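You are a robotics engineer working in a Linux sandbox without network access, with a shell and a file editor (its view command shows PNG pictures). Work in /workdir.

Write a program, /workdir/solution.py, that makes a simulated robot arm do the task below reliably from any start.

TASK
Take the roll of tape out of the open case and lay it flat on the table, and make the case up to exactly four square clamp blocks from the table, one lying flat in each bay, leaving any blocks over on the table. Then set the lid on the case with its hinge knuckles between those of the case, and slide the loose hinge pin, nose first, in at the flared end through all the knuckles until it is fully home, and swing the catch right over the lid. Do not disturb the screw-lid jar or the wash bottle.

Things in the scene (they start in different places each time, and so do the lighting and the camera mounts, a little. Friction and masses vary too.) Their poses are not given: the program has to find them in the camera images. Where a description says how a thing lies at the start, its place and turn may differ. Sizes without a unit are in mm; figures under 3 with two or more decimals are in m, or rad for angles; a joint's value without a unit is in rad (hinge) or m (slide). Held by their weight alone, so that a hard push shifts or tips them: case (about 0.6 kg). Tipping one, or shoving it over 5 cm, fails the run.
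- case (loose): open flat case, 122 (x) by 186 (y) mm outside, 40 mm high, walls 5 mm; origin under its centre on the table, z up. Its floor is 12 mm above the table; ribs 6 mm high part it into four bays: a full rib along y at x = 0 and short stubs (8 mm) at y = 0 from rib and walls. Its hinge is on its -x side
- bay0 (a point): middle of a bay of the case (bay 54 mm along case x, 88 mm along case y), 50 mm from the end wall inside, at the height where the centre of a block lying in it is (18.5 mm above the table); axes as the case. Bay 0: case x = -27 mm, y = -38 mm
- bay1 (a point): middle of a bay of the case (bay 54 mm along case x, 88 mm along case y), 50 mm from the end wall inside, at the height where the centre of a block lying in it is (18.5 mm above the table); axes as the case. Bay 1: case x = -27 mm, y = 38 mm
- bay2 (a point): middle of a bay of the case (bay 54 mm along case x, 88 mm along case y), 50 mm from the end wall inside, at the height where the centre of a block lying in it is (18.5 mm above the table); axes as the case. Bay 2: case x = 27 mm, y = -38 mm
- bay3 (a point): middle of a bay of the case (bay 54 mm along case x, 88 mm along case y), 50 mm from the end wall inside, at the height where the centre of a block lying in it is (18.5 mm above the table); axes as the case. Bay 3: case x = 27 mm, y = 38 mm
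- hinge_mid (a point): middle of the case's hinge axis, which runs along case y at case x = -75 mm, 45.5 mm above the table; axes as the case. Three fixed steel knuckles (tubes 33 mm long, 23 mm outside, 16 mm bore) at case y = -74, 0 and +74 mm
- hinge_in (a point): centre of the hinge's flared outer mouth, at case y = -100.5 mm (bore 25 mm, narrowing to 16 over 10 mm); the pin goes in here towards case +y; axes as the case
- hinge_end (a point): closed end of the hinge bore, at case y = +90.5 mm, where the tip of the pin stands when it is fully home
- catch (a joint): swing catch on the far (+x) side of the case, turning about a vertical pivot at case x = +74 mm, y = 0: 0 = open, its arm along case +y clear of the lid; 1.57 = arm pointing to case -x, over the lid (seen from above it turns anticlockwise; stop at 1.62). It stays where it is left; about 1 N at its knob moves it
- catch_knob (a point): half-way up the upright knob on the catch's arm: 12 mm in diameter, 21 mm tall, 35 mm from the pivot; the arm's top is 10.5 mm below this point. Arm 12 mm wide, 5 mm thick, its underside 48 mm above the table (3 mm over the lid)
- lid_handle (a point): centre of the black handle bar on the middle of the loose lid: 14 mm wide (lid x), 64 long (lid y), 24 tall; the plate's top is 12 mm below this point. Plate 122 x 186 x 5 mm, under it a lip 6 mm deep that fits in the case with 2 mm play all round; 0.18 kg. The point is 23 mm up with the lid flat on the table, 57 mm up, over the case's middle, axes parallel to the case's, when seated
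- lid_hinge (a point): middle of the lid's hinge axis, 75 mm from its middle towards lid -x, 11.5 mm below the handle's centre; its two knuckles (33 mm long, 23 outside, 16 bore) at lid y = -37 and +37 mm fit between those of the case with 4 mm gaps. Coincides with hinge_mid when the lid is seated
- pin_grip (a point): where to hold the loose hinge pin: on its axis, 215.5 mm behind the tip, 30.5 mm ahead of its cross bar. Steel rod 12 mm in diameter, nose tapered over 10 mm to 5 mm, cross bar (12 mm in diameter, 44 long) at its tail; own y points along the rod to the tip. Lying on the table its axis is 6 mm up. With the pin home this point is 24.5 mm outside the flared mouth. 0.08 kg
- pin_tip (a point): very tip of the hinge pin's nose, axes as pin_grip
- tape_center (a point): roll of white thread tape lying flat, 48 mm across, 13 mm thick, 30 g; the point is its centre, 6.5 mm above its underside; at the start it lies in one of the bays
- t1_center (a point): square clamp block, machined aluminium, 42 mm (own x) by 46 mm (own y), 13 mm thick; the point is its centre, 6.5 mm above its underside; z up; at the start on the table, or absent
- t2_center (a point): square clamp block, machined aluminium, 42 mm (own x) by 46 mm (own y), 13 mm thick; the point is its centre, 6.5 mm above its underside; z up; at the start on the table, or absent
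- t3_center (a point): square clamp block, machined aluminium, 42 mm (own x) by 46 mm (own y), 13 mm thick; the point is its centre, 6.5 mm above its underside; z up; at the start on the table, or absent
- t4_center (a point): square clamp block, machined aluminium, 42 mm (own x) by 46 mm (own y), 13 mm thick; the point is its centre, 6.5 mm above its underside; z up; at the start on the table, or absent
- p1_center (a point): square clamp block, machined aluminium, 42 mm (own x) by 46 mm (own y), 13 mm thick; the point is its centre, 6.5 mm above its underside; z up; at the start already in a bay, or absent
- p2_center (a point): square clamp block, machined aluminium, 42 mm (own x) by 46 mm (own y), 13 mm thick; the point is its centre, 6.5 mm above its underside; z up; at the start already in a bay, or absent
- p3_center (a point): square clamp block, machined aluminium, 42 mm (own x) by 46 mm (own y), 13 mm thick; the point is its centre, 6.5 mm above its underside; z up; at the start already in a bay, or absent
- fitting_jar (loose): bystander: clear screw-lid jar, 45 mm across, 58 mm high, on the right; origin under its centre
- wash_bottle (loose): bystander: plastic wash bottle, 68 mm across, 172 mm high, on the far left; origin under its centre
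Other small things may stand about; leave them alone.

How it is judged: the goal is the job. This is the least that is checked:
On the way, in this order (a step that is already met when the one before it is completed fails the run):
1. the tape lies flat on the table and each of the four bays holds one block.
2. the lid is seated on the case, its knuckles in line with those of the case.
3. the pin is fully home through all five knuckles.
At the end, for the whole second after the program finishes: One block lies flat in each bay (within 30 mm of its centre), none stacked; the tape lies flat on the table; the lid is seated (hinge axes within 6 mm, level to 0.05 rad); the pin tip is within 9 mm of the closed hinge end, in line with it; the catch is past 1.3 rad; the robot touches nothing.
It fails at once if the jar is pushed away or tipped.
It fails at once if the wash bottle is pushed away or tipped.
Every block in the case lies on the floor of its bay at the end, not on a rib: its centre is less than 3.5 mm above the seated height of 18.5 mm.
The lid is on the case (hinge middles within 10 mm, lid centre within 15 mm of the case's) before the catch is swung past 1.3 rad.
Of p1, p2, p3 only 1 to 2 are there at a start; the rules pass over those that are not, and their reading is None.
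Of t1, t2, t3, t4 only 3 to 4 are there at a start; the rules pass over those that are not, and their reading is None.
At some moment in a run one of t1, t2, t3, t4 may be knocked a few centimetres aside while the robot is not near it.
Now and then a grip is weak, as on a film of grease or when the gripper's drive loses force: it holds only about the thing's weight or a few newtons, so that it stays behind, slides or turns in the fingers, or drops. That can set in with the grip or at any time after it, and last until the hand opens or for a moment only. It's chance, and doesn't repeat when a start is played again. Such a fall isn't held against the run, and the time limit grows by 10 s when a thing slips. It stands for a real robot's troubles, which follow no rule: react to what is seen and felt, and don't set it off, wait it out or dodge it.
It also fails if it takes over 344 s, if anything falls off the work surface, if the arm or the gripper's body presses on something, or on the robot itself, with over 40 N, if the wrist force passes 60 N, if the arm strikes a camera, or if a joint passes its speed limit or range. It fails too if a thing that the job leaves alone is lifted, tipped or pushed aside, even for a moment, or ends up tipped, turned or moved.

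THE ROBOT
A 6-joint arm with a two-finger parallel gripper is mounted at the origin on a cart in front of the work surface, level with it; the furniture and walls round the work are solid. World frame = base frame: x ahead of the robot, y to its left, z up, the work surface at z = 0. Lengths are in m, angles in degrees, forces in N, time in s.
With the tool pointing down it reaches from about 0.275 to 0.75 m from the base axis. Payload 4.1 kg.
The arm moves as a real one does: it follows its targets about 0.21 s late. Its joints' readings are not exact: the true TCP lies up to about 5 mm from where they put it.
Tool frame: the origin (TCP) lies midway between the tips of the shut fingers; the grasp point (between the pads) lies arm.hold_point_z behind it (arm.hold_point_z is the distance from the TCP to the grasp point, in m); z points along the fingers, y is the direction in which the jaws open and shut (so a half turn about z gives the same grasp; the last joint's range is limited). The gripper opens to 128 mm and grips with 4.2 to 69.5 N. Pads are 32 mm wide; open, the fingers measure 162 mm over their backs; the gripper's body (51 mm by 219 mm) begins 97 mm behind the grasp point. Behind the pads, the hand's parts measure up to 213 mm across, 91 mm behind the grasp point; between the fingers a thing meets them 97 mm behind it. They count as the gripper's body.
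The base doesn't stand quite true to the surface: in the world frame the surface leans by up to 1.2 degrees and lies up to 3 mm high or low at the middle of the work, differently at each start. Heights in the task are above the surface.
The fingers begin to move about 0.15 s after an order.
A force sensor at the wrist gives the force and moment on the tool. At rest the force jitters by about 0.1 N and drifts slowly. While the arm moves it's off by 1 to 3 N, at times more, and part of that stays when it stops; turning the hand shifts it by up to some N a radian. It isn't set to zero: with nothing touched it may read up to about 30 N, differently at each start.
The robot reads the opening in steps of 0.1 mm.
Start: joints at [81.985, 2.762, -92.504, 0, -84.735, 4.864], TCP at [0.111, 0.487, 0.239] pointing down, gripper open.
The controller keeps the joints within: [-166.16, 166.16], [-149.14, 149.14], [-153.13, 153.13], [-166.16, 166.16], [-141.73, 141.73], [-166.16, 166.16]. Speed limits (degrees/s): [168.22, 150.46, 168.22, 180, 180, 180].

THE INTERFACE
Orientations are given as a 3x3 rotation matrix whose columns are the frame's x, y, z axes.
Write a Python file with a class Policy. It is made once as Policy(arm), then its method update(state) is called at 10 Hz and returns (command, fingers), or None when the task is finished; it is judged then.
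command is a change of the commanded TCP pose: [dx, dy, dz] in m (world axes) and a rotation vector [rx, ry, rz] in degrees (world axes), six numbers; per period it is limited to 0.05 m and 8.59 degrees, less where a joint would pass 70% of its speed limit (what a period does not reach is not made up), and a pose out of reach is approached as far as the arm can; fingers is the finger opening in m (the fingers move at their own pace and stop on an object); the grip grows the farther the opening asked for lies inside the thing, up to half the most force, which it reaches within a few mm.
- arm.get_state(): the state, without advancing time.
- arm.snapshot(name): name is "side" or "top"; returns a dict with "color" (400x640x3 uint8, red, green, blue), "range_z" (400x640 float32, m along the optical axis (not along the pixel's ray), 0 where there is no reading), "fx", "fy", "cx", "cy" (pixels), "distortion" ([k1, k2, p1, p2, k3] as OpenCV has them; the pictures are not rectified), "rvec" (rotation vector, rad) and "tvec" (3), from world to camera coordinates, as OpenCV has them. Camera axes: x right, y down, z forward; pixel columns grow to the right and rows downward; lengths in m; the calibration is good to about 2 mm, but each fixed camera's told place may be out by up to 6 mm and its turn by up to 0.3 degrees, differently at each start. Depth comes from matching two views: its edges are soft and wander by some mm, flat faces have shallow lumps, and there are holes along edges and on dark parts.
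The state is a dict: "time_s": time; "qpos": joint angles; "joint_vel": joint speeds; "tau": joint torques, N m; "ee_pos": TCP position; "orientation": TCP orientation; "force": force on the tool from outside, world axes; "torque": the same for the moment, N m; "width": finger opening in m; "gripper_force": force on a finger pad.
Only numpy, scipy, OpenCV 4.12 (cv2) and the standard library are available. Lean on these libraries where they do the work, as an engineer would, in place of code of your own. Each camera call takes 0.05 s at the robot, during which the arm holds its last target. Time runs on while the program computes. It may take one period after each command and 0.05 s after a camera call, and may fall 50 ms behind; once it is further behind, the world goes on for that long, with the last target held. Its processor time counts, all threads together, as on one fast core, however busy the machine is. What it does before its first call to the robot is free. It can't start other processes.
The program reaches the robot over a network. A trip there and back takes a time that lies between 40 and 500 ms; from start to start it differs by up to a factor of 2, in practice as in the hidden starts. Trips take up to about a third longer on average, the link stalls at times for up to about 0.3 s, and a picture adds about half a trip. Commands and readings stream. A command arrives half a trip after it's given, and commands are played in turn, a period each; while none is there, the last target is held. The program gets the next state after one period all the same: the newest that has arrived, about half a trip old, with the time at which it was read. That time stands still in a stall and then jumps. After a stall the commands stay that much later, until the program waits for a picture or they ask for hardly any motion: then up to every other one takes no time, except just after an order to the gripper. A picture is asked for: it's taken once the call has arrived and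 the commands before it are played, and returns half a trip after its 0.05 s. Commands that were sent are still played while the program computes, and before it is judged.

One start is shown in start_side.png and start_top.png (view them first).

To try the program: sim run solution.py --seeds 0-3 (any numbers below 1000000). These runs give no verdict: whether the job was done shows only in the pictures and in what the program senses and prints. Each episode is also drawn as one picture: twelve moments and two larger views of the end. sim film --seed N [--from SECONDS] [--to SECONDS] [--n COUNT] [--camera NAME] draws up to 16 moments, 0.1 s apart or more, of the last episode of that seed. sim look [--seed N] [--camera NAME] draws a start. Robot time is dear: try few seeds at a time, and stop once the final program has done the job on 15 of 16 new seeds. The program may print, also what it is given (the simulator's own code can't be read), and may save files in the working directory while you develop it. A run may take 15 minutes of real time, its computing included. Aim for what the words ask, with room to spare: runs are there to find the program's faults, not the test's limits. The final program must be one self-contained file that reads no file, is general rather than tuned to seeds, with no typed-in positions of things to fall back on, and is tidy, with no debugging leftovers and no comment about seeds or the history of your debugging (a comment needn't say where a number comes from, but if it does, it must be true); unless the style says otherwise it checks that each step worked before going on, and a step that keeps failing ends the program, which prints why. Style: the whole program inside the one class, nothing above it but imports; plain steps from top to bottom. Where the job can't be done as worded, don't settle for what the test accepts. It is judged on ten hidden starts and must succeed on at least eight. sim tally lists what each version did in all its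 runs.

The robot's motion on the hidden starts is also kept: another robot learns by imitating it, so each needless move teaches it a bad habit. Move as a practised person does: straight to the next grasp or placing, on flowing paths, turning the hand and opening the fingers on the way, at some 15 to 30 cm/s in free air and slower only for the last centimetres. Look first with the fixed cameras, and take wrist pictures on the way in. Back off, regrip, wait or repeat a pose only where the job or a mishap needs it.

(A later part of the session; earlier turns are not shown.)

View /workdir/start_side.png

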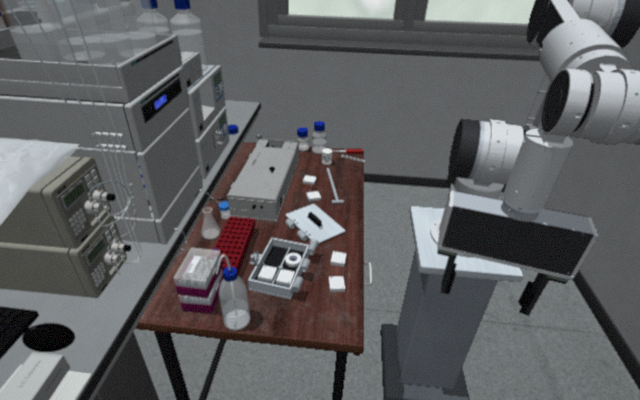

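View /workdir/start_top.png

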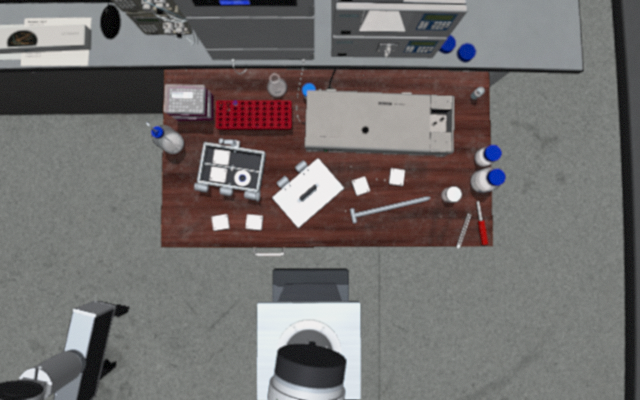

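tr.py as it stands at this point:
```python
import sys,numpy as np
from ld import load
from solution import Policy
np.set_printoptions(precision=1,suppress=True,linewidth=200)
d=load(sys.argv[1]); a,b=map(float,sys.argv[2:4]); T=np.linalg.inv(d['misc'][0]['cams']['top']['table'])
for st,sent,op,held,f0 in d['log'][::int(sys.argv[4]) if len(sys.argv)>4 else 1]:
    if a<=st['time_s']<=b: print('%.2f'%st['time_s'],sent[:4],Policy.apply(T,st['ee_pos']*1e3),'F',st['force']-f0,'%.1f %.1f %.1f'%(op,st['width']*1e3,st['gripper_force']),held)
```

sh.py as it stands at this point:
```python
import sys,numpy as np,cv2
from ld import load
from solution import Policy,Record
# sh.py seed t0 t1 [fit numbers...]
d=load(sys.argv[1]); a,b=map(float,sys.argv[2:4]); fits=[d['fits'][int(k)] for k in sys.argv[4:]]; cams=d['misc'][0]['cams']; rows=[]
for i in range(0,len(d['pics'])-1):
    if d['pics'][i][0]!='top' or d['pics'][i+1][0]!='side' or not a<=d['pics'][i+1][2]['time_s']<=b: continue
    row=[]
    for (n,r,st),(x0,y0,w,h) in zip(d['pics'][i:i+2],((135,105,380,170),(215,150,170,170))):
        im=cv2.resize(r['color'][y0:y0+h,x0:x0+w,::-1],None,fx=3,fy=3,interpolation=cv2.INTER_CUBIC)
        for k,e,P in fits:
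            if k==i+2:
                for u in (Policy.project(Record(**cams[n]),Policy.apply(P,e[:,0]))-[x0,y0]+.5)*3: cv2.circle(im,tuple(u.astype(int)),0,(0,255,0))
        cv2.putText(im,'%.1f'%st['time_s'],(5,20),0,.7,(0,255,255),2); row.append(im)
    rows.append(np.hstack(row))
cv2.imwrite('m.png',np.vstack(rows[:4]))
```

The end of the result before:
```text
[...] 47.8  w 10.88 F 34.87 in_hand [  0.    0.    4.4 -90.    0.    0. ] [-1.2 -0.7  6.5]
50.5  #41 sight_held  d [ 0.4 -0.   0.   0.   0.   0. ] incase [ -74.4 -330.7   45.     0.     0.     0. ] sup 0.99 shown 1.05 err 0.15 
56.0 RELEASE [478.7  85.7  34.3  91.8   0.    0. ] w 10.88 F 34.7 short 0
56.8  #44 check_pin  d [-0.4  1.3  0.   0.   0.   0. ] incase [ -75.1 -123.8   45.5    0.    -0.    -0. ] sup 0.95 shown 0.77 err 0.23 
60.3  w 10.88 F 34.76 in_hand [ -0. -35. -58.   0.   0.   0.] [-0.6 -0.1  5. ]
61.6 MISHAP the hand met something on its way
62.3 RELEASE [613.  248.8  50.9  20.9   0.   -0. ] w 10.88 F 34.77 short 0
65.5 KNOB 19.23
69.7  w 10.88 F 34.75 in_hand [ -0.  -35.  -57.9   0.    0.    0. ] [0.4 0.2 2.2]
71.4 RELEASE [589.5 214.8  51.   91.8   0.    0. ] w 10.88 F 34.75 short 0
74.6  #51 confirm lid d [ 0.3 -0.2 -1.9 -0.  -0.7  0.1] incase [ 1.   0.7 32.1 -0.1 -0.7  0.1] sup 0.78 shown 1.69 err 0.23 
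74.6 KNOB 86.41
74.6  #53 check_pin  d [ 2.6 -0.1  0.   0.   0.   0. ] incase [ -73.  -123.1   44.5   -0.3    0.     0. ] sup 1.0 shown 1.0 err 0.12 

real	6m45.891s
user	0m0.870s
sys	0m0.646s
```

```bash
cd /workdir; python3 tr.py 0 57.4 59; python3 tr.py 1 95.6 97.5; python3 tr.py 3 69.6 72.5; python3 tr.py 2 53.2 54.2; python3 tr.py 1 49.6 52; python3 tr.py 0 34 36; grep -A8 "GRIP lid" data/r1.txt | grep -v confirm; grep -B2 -A6 "#34" data/r1.txt; python3 sh.py 1 43 53 34; for i in 0 1 2 3; do cp data/r$i.pkl data/r910$i.pkl; done
```

View /workdir/m.png

```text
57.59 [607.1 158.5  48.8  -4.3] [607.7 158.3  49.1] F [-0.6  1.4  7.1] 4.0 11.0 34.8 catch
57.70 [605.5 158.6  48.9  -1.9] [607.7 158.3  49.1] F [-0.6  1.5  7.2] 4.0 11.0 34.8 catch
57.80 [602.7 158.5  49.    2.7] [607.7 158.3  49.1] F [-0.6  1.4  7.2] 4.0 11.0 34.8 catch
57.90 [599.  158.2  49.1   8.9] [607.7 158.3  49.1] F [-0.5  1.4  7. ] 4.0 11.0 34.8 catch
57.99 [594.9 157.3  49.1  15.8] [607.7 158.3  49.1] F [-0.5  1.3  6.9] 4.0 11.0 34.8 catch
58.08 [590.9 155.9  49.1  22.8] [607.6 158.3  49. ] F [-0.4  1.3 10.1] 4.0 11.0 34.8 catch
58.20 [587.1 154.   49.1  29.8] [606.9 158.4  49. ] F [-1.2  0.8 12.6] 4.0 11.0 34.8 catch
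58.30 [583.6 151.7  49.1  36.8] [605.1 158.5  49. ] F [-1.4  1.8 12.4] 4.0 11.0 34.8 catch
58.38 [587.5 153.   49.1  30.1] [603.  158.4  49. ] F [-0.7  2.4 12.3] 4.0 11.0 34.8 catch
58.48 [591.4 154.4  49.   23.5] [599.5 158.1  49. ] F [-0.9  2.6 10.8] 4.0 11.0 34.8 catch
58.60 [595.2 155.7  49.   16.8] [594.5 157.   49.1] F [-1.3  3.7  9.3] 4.0 11.0 34.8 catch
58.70 [599.1 157.1  49.   10.2] [590.5 155.6  49.1] F [0.2 0.4 8.1] 4.0 11.0 34.8 catch
58.80 [603.  158.4  49.    3.5] [587.  153.8  49.2] F [ 1.7 -0.4  7.1] 4.0 11.0 34.8 catch
58.88 [603.  158.4  49.    3.5] [586.1 153.1  49.3] F [ 1.   1.8 -0.2] 4.0 11.0 34.7 catch
58.99 [603.  158.4  49.    3.5] [588.  153.7  49.3] F [-1.1  2.8  2.6] 4.0 11.0 34.7 catch
95.76 [618.5 275.8  55.2  31. ] [619.4 275.8  55.5] F [-0.6  0.3  4.3] 4.0 10.9 34.8 catch
95.84 [617.4 274.9  55.2  33.4] [619.4 275.8  55.5] F [-0.7  0.5  4.7] 4.0 10.9 34.8 catch
95.97 [615.2 273.2  55.2  38. ] [619.4 275.8  55.5] F [-0.9  0.4  5.2] 4.0 10.9 34.8 catch
96.05 [612.5 270.6  55.2  44.1] [619.4 275.8  55.5] F [-0.6 -0.1  5.2] 4.0 10.9 34.8 catch
96.17 [609.7 267.5  55.2  51. ] [619.4 275.8  55.5] F [-0.8 -0.2  5.1] 4.0 10.9 34.8 catch
96.27 [607.3 264.   55.2  58. ] [619.4 275.8  55.5] F [-1.4 -0.   5.4] 4.0 10.9 34.8 catch
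96.36 [605.3 260.3  55.2  65. ] [619.2 275.7  55.3] F [-2.6  1.5 10.2] 4.0 10.9 34.8 catch
96.45 [603.7 256.3  55.2  72. ] [618.3 275.2  55.3] F [-1.9 -0.9 10.5] 4.0 11.0 34.8 catch
96.55 [602.7 252.2  55.2  79. ] [616.3 273.9  55.3] F [-0.9 -1.9 11. ] 4.0 11.0 34.8 catch
96.67 [602.2 248.1  55.2  85.9] [613.3 271.3  55.4] F [-1.4 -1.6 10.2] 4.0 11.0 34.8 catch
96.76 [603.6 251.5  55.3  79.9] [610.8 268.6  55.4] F [-2.1 -1.6  9.5] 4.0 11.0 34.8 catch
96.85 [605.  254.9  55.3  73.9] [608.5 265.5  55.5] F [-1.8  0.1  8.7] 4.0 10.9 34.8 catch
96.97 [606.5 258.3  55.3  67.9] [606.  261.2  55.5] F [-3.4 -0.8  8.2] 4.0 10.9 34.8 catch
97.05 [607.9 261.7  55.4  61.9] [604.6 257.9  55.5] F [-2.4 -0.3  8.1] 4.0 10.9 34.8 catch
97.16 [609.4 265.2  55.4  55.8] [603.3 253.5  55.5] F [-1.5 -0.7  8. ] 4.0 10.9 34.7 catch
97.27 [610.8 268.6  55.4  49.8] [602.9 250.9  55.7] F [-1.1  1.1  3.7] 4.0 10.9 34.7 catch
97.37 [610.8 268.6  55.4  49.8] [603.8 251.6  55.7] F [-2.  -0.2  3.1] 4.0 10.9 34.7 catch
97.47 [610.8 268.6  55.4  49.8] [605.2 254.   55.6] F [-2.2 -0.3  4.7] 4.0 10.9 34.7 catch
69.80 [611.4 248.4  50.8  22. ] [611.8 249.   51.4] F [0.2 0.2 2.7] 4.0 10.9 34.8 catch
69.90 [610.  247.8  50.8  24.4] [611.9 249.   51.4] F [-0.3  1.2  3.2] 4.0 10.9 34.8 catch
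70.00 [607.6 246.4  50.9  29. ] [611.9 249.   51.4] F [-0.4  1.3  3.3] 4.0 10.9 34.8 catch
70.10 [604.5 244.3  50.9  35.1] [611.9 249.   51.4] F [-0.6  1.5  3.5] 4.0 10.9 34.8 catch
70.20 [601.3 241.7  50.9  42. ] [611.9 249.   51.4] F [-1.4  2.   4.3] 4.0 10.9 34.8 catch
70.29 [598.3 238.7  50.9  49. ] [611.7 248.9  51.3] F [-1.9  3.2  9.4] 4.0 10.9 34.8 catch
70.39 [595.8 235.3  50.9  56. ] [610.4 248.3  51.3] F [-2.8  3.   9. ] 4.0 10.9 34.8 catch
70.50 [593.6 231.6  50.9  63. ] [607.9 247.   51.3] F [-3.   2.4  8.3] 4.0 10.9 34.8 catch
70.59 [591.9 227.8  50.9  70. ] [605.2 245.1  51.3] F [-2.3  2.4  7.1] 4.0 10.9 34.8 catch
70.69 [590.8 223.7  50.9  77. ] [602.1 242.5  51.4] F [-2.   2.7  6.3] 4.0 10.9 34.8 catch
70.79 [590.  220.   50.9  83.3] [599.1 239.5  51.4] F [-2.1  2.3  6.6] 4.0 10.9 34.8 catch
70.89 [589.6 217.1  50.9  88. ] [596.5 236.1  51.4] F [-1.6  2.5  5.3] 4.0 10.9 34.8 catch
70.99 [589.5 215.5  51.   90.7] [594.3 232.5  51.4] F [-1.8  1.7  4.8] 4.0 10.9 34.8 catch
71.09 [589.5 214.9  51.   91.7] [592.6 228.6  51.4] F [-1.6  1.2  5.3] 4.0 10.9 34.8 catch
71.20 [589.5 214.8  51.   91.8] [591.3 224.3  51.4] F [-1.9  0.9  5.2] 4.0 10.9 34.8 catch
71.30 [589.5 214.8  51.   91.8] [590.6 220.7  51.4] F [-0.6  0.7  3.1] 4.0 10.9 34.8 catch
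71.38 [589.5 214.8  51.   91.8] [590.4 218.5  51.4] F [0.4 0.4 2.8] 20.9 10.9 34.7 
71.49 [589.4 214.8  51.4  91.8] [590.3 216.3  51.4] F [ 0.7 -0.2  2.6] 20.9 10.9 34.8 
72.36 [589.4 214.8  52.3  91.8] [589.4 214.8  51.3] F [ 0.1 -0.1  0. ] 20.9 20.8 0.0 
72.47 [589.4 214.8  55.1  91.8] [589.4 214.7  51.3] F [ 0.  -0.1 -0. ] 20.9 20.8 0.0 
53.41 [641.4 308.1  55.5  -3.3] [639.  304.8  56. ] F [-1.9 -0.9  6.5] 4.0 10.8 34.8 catch
53.51 [639.9 308.3  55.6  -1. ] [639.  304.8  56. ] F [-1.9 -0.8  6.6] 4.0 10.8 34.8 catch
53.61 [637.  308.6  55.7   3.4] [639.  304.8  56. ] F [-2.1 -0.8  6.4] 4.0 10.8 34.8 catch
53.71 [633.2 308.8  55.8   9.4] [639.  304.8  56. ] F [-0.7 -1.   8.1] 4.0 10.8 34.8 catch
53.81 [636.  306.9  55.8   3.8] [638.9 305.   55.8] F [-1.  -4.7 12.6] 4.0 10.8 34.8 catch
53.91 [638.9 305.   55.8  -1.8] [638.3 305.8  55.7] F [-1.8 -4.8 14.5] 4.0 10.8 34.8 catch
54.01 [638.9 305.   55.8  -1.8] [636.5 306.7  55.6] F [-0.6 -5.9 17. ] 4.0 10.8 34.8 catch
54.11 [638.9 305.   55.8  -1.8] [633.6 306.8  55.9] F [1.2 3.5 7.8] 4.0 10.8 34.8 catch
49.76 [567.2 225.6  75.6  99.8] [567.5 225.4  75.9] F [-0.  -0.1  0. ] 13.5 13.9 18.0 lid
49.84 [566.7 225.9  74.8  99.8] [567.4 225.5  75.9] F [ 0.1 -0.1  0.1] 13.5 13.9 18.0 lid
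49.96 [565.7 226.4  73.1  99.8] [567.4 225.4  75.9] F [-0.1 -0.1  0. ] 13.5 13.9 18.0 lid
50.06 [564.7 226.9  70.7  99.7] [567.5 225.5  75.9] F [ 0.  -0.2  0.1] 13.5 13.9 18.0 lid
50.15 [563.9 227.3  67.5  99.7] [567.5 225.5  75.9] F [ 0.  -0.2  0. ] 13.5 13.9 18.0 lid
50.25 [563.5 227.5  63.9  99.7] [567.5 225.5  75.9] F [ 0.1 -0.1  0.2] 13.5 13.9 18.0 lid
50.34 [563.5 227.6  60.3  99.7] [567.6 225.7  75.8] F [-0.3  0.2  0.2] 13.5 13.9 18.0 lid
50.45 [563.4 227.6  57.2  99.7] [567.5 225.9  75. ] F [0.6 0.3 0.1] 13.5 13.9 18.0 lid
50.56 [563.4 227.6  54.6  99.7] [566.2 226.5  73. ] F [0.8 0.4 0.3] 13.5 13.9 18.0 lid
50.63 [563.4 227.6  52.6  99.7] [565.1 227.   71. ] F [ 0.9  0.4 -0.1] 13.5 13.9 18.0 lid
50.74 [563.4 227.6  50.9  99.7] [564.  227.5  67.6] F [ 0.8 -0.2 -0.1] 13.5 13.9 18.0 lid
50.86 [563.4 227.5  49.8  99.7] [563.5 227.7  63.5] F [ 0.8  0.6 -0.4] 13.5 13.9 18.0 lid
50.94 [563.4 227.5  49.2  99.7] [563.4 227.6  60.6] F [1.  0.7 0. ] 13.5 13.9 18.0 lid
51.06 [563.4 227.5  49.1  99.7] [563.3 227.4  57.1] F [ 0.6  0.6 -0.6] 13.5 13.9 18.0 lid
51.16 [563.4 227.5  49.1  99.7] [563.4 227.4  54.6] F [-0.1  0.6 -0.6] 13.5 13.9 18.0 lid
51.24 [563.4 227.5  49.1  99.7] [563.4 227.4  53. ] F [ 0.5  0.5 -0.8] 13.5 13.9 18.0 lid
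51.36 [563.4 227.5  49.1  99.7] [563.4 227.5  51.2] F [ 0.8  0.3 -0.2] 13.5 13.9 18.0 lid
51.44 [563.4 227.5  49.1  99.7] [563.4 227.5  50.2] F [ 0.5  0.7 -0.2] 13.5 13.9 18.0 lid
51.56 [563.4 227.5  49.1  99.7] [563.5 227.5  49.6] F [0.4 0.1 2.5] 29.9 13.9 18.0 
51.65 [563.4 227.5  48.9  99.7] [563.5 227.6  49.6] F [-0.6 -0.1  1.5] 29.9 13.9 18.0 
34.02 [ 534.   129.2   68.3 -100.2] [534.  128.9  68.5] F [-0.1 -0.  -0.2] 13.5 13.9 18.1 lid
34.12 [ 533.8  129.8   67.5 -100.1] [534.  128.9  68.6] F [-0.  -0.1 -0.2] 13.5 13.9 18.1 lid
34.23 [ 533.4  131.    66.  -100. ] [534.  128.9  68.6] F [-0.  -0.1 -0.2] 13.5 13.9 18.1 lid
34.32 [533.  132.4  63.7 -99.9] [534.  128.9  68.5] F [-0.1 -0.1 -0.3] 13.5 13.9 18.1 lid
34.42 [532.7 133.5  60.8 -99.7] [534.  128.9  68.5] F [-0.2 -0.1 -0.2] 13.5 13.9 18.1 lid
34.50 [532.5 134.   57.3 -99.7] [534.1 128.9  68.5] F [-0.2 -0.   0.1] 13.5 13.9 18.1 lid
34.62 [532.5 134.1  53.7 -99.7] [534.3 128.8  68.2] F [-0.2 -0.2  0.1] 13.5 13.9 18.1 lid
34.72 [532.5 134.1  50.4 -99.7] [534.4 129.5  67.6] F [ 0.4 -0.3  0.2] 13.5 13.9 18.1 lid
34.83 [532.4 134.1  47.7 -99.7] [534.4 131.1  66. ] F [ 0.9 -0.1 -0.1] 13.5 13.9 18.1 lid
34.92 [532.4 134.1  45.5 -99.7] [533.7 132.4  63.6] F [ 0.8  0.  -0.4] 13.5 13.9 18.1 lid
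35.02 [532.4 134.1  43.7 -99.7] [532.9 133.4  60. ] F [ 0.6  0.  -0.8] 13.5 13.9 18.1 lid
35.12 [532.4 134.1  42.5 -99.7] [532.5 133.9  56.5] F [ 1.1 -0.4 -0.6] 13.5 13.9 18.1 lid
35.23 [532.4 134.1  41.8 -99.7] [532.4 134.   53.1] F [ 0.7 -0.5 -0.3] 13.5 13.9 18.1 lid
35.32 [532.4 134.1  41.6 -99.7] [532.3 134.   50.2] F [ 0.5 -0.2 -0.1] 13.5 13.9 18.1 lid
35.42 [532.4 134.1  41.6 -99.7] [532.3 134.   47.5] F [ 0.8 -0.9 -0.6] 13.5 13.9 18.1 lid
35.52 [532.4 134.1  41.6 -99.7] [532.4 134.   45.5] F [ 0.8 -0.7 -0. ] 13.5 13.9 18.1 lid
35.62 [532.4 134.1  41.6 -99.7] [532.4 134.   44. ] F [ 0.7 -0.3 -0.4] 13.5 13.9 18.1 lid
35.73 [532.4 134.1  41.6 -99.7] [532.4 134.1  42.7] F [0.6 0.3 2.5] 13.5 13.9 18.1 lid
35.80 [532.6 134.   42.6 -99.6] [532.6 134.   42.6] F [-1.7  0.1 14.3] 13.5 13.9 18.2 lid
35.92 [532.6 134.   42.6 -99.6] [532.8 134.   42.6] F [-1.6 -0.8 13.1] 29.9 13.9 18.1 
43.0 GRIP lid [433.   21.1  16.5 -77.8   0.    0. ] catch 13.0
44.1  #26 sight_hand  d [-0.8  1.1  0.8 -0.2  0.   0. ] incase [-162.7 -184.    18.1  -87.9    0.    -0. ] sup 1.0 shown 0.94 err 0.15 [0.3 0.3 0.4]
44.1  w 13.81 F 34.76 in_hand [  0.6   0.  -17.6 -90.    0.    0. ] [-0.9  0.8  6.1]
44.1  #27 follow_case  d [-0.   0.4  0.   0.1  0.   0. ] incase [-0.   0.4  0.   0.1  0.   0. ] sup 0.92 shown 1.99 err 0.22 
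44.1  #32 confirm block d [-0.1  0.1  0.   0.   0.   0. ] incase [-26.7  34.8  12.    0.6   0.    0. ] sup 1.0 shown 2.0 err 0.2 
49.7  #33 sight_hand  d [ 0.3  0.2  0.3 -0.1  0.   0. ] incase [ 3.9 -7.3 79.  89.9 -0.  -0. ] sup 0.95 shown 0.94 err 0.23 [0.3 0.3 0.3]
49.7  #34 sight_held  d [-0.5  4.4 -0.1  0.1  1.1 -0. ] incase [ 3.5 -2.4 61.3  0.1  1.1 -0. ] sup 0.91 shown 1.43 err 0.18 
51.6 RELEASE [563.4 227.5  49.1  99.7   0.    1.1] w 13.92 F 17.99 short 0
52.6  #35 sight_hand  d [ 0.1  0.   0.1 -0.1  0.   0. ] incase [ 0.4 -4.5 51.7 89.8  0.   1.1] sup 0.94 shown 0.95 err 0.22 [0.3 0.3 0.4]
52.6  force [0. 0. 0.]
57.1  #36 sight_hand  d [-0.1 -0.6  0.3 -0.3  0.   0. ] incase [-136.5 -402.8   24.4   77.4   -0.    -0. ] sup 0.96 shown 0.79 err 0.23 [0.4 0.6 0.5]
57.1  #37 follow_case  d [ 0.5 -0.3  0.  -0.3  0.   0. ] incase [ 0.5 -0.3 34.  -0.3  0.   0. ] sup 0.97 shown 2.0 err 0.22 
57.1  #38 confirm lid d [-0.1  0.2  0.7  0.   0.2  0. ] incase [ 0.5 -0.1 34.7 -0.3  0.2  0. ] sup 0.97 shown 2.0 err 0.21
```

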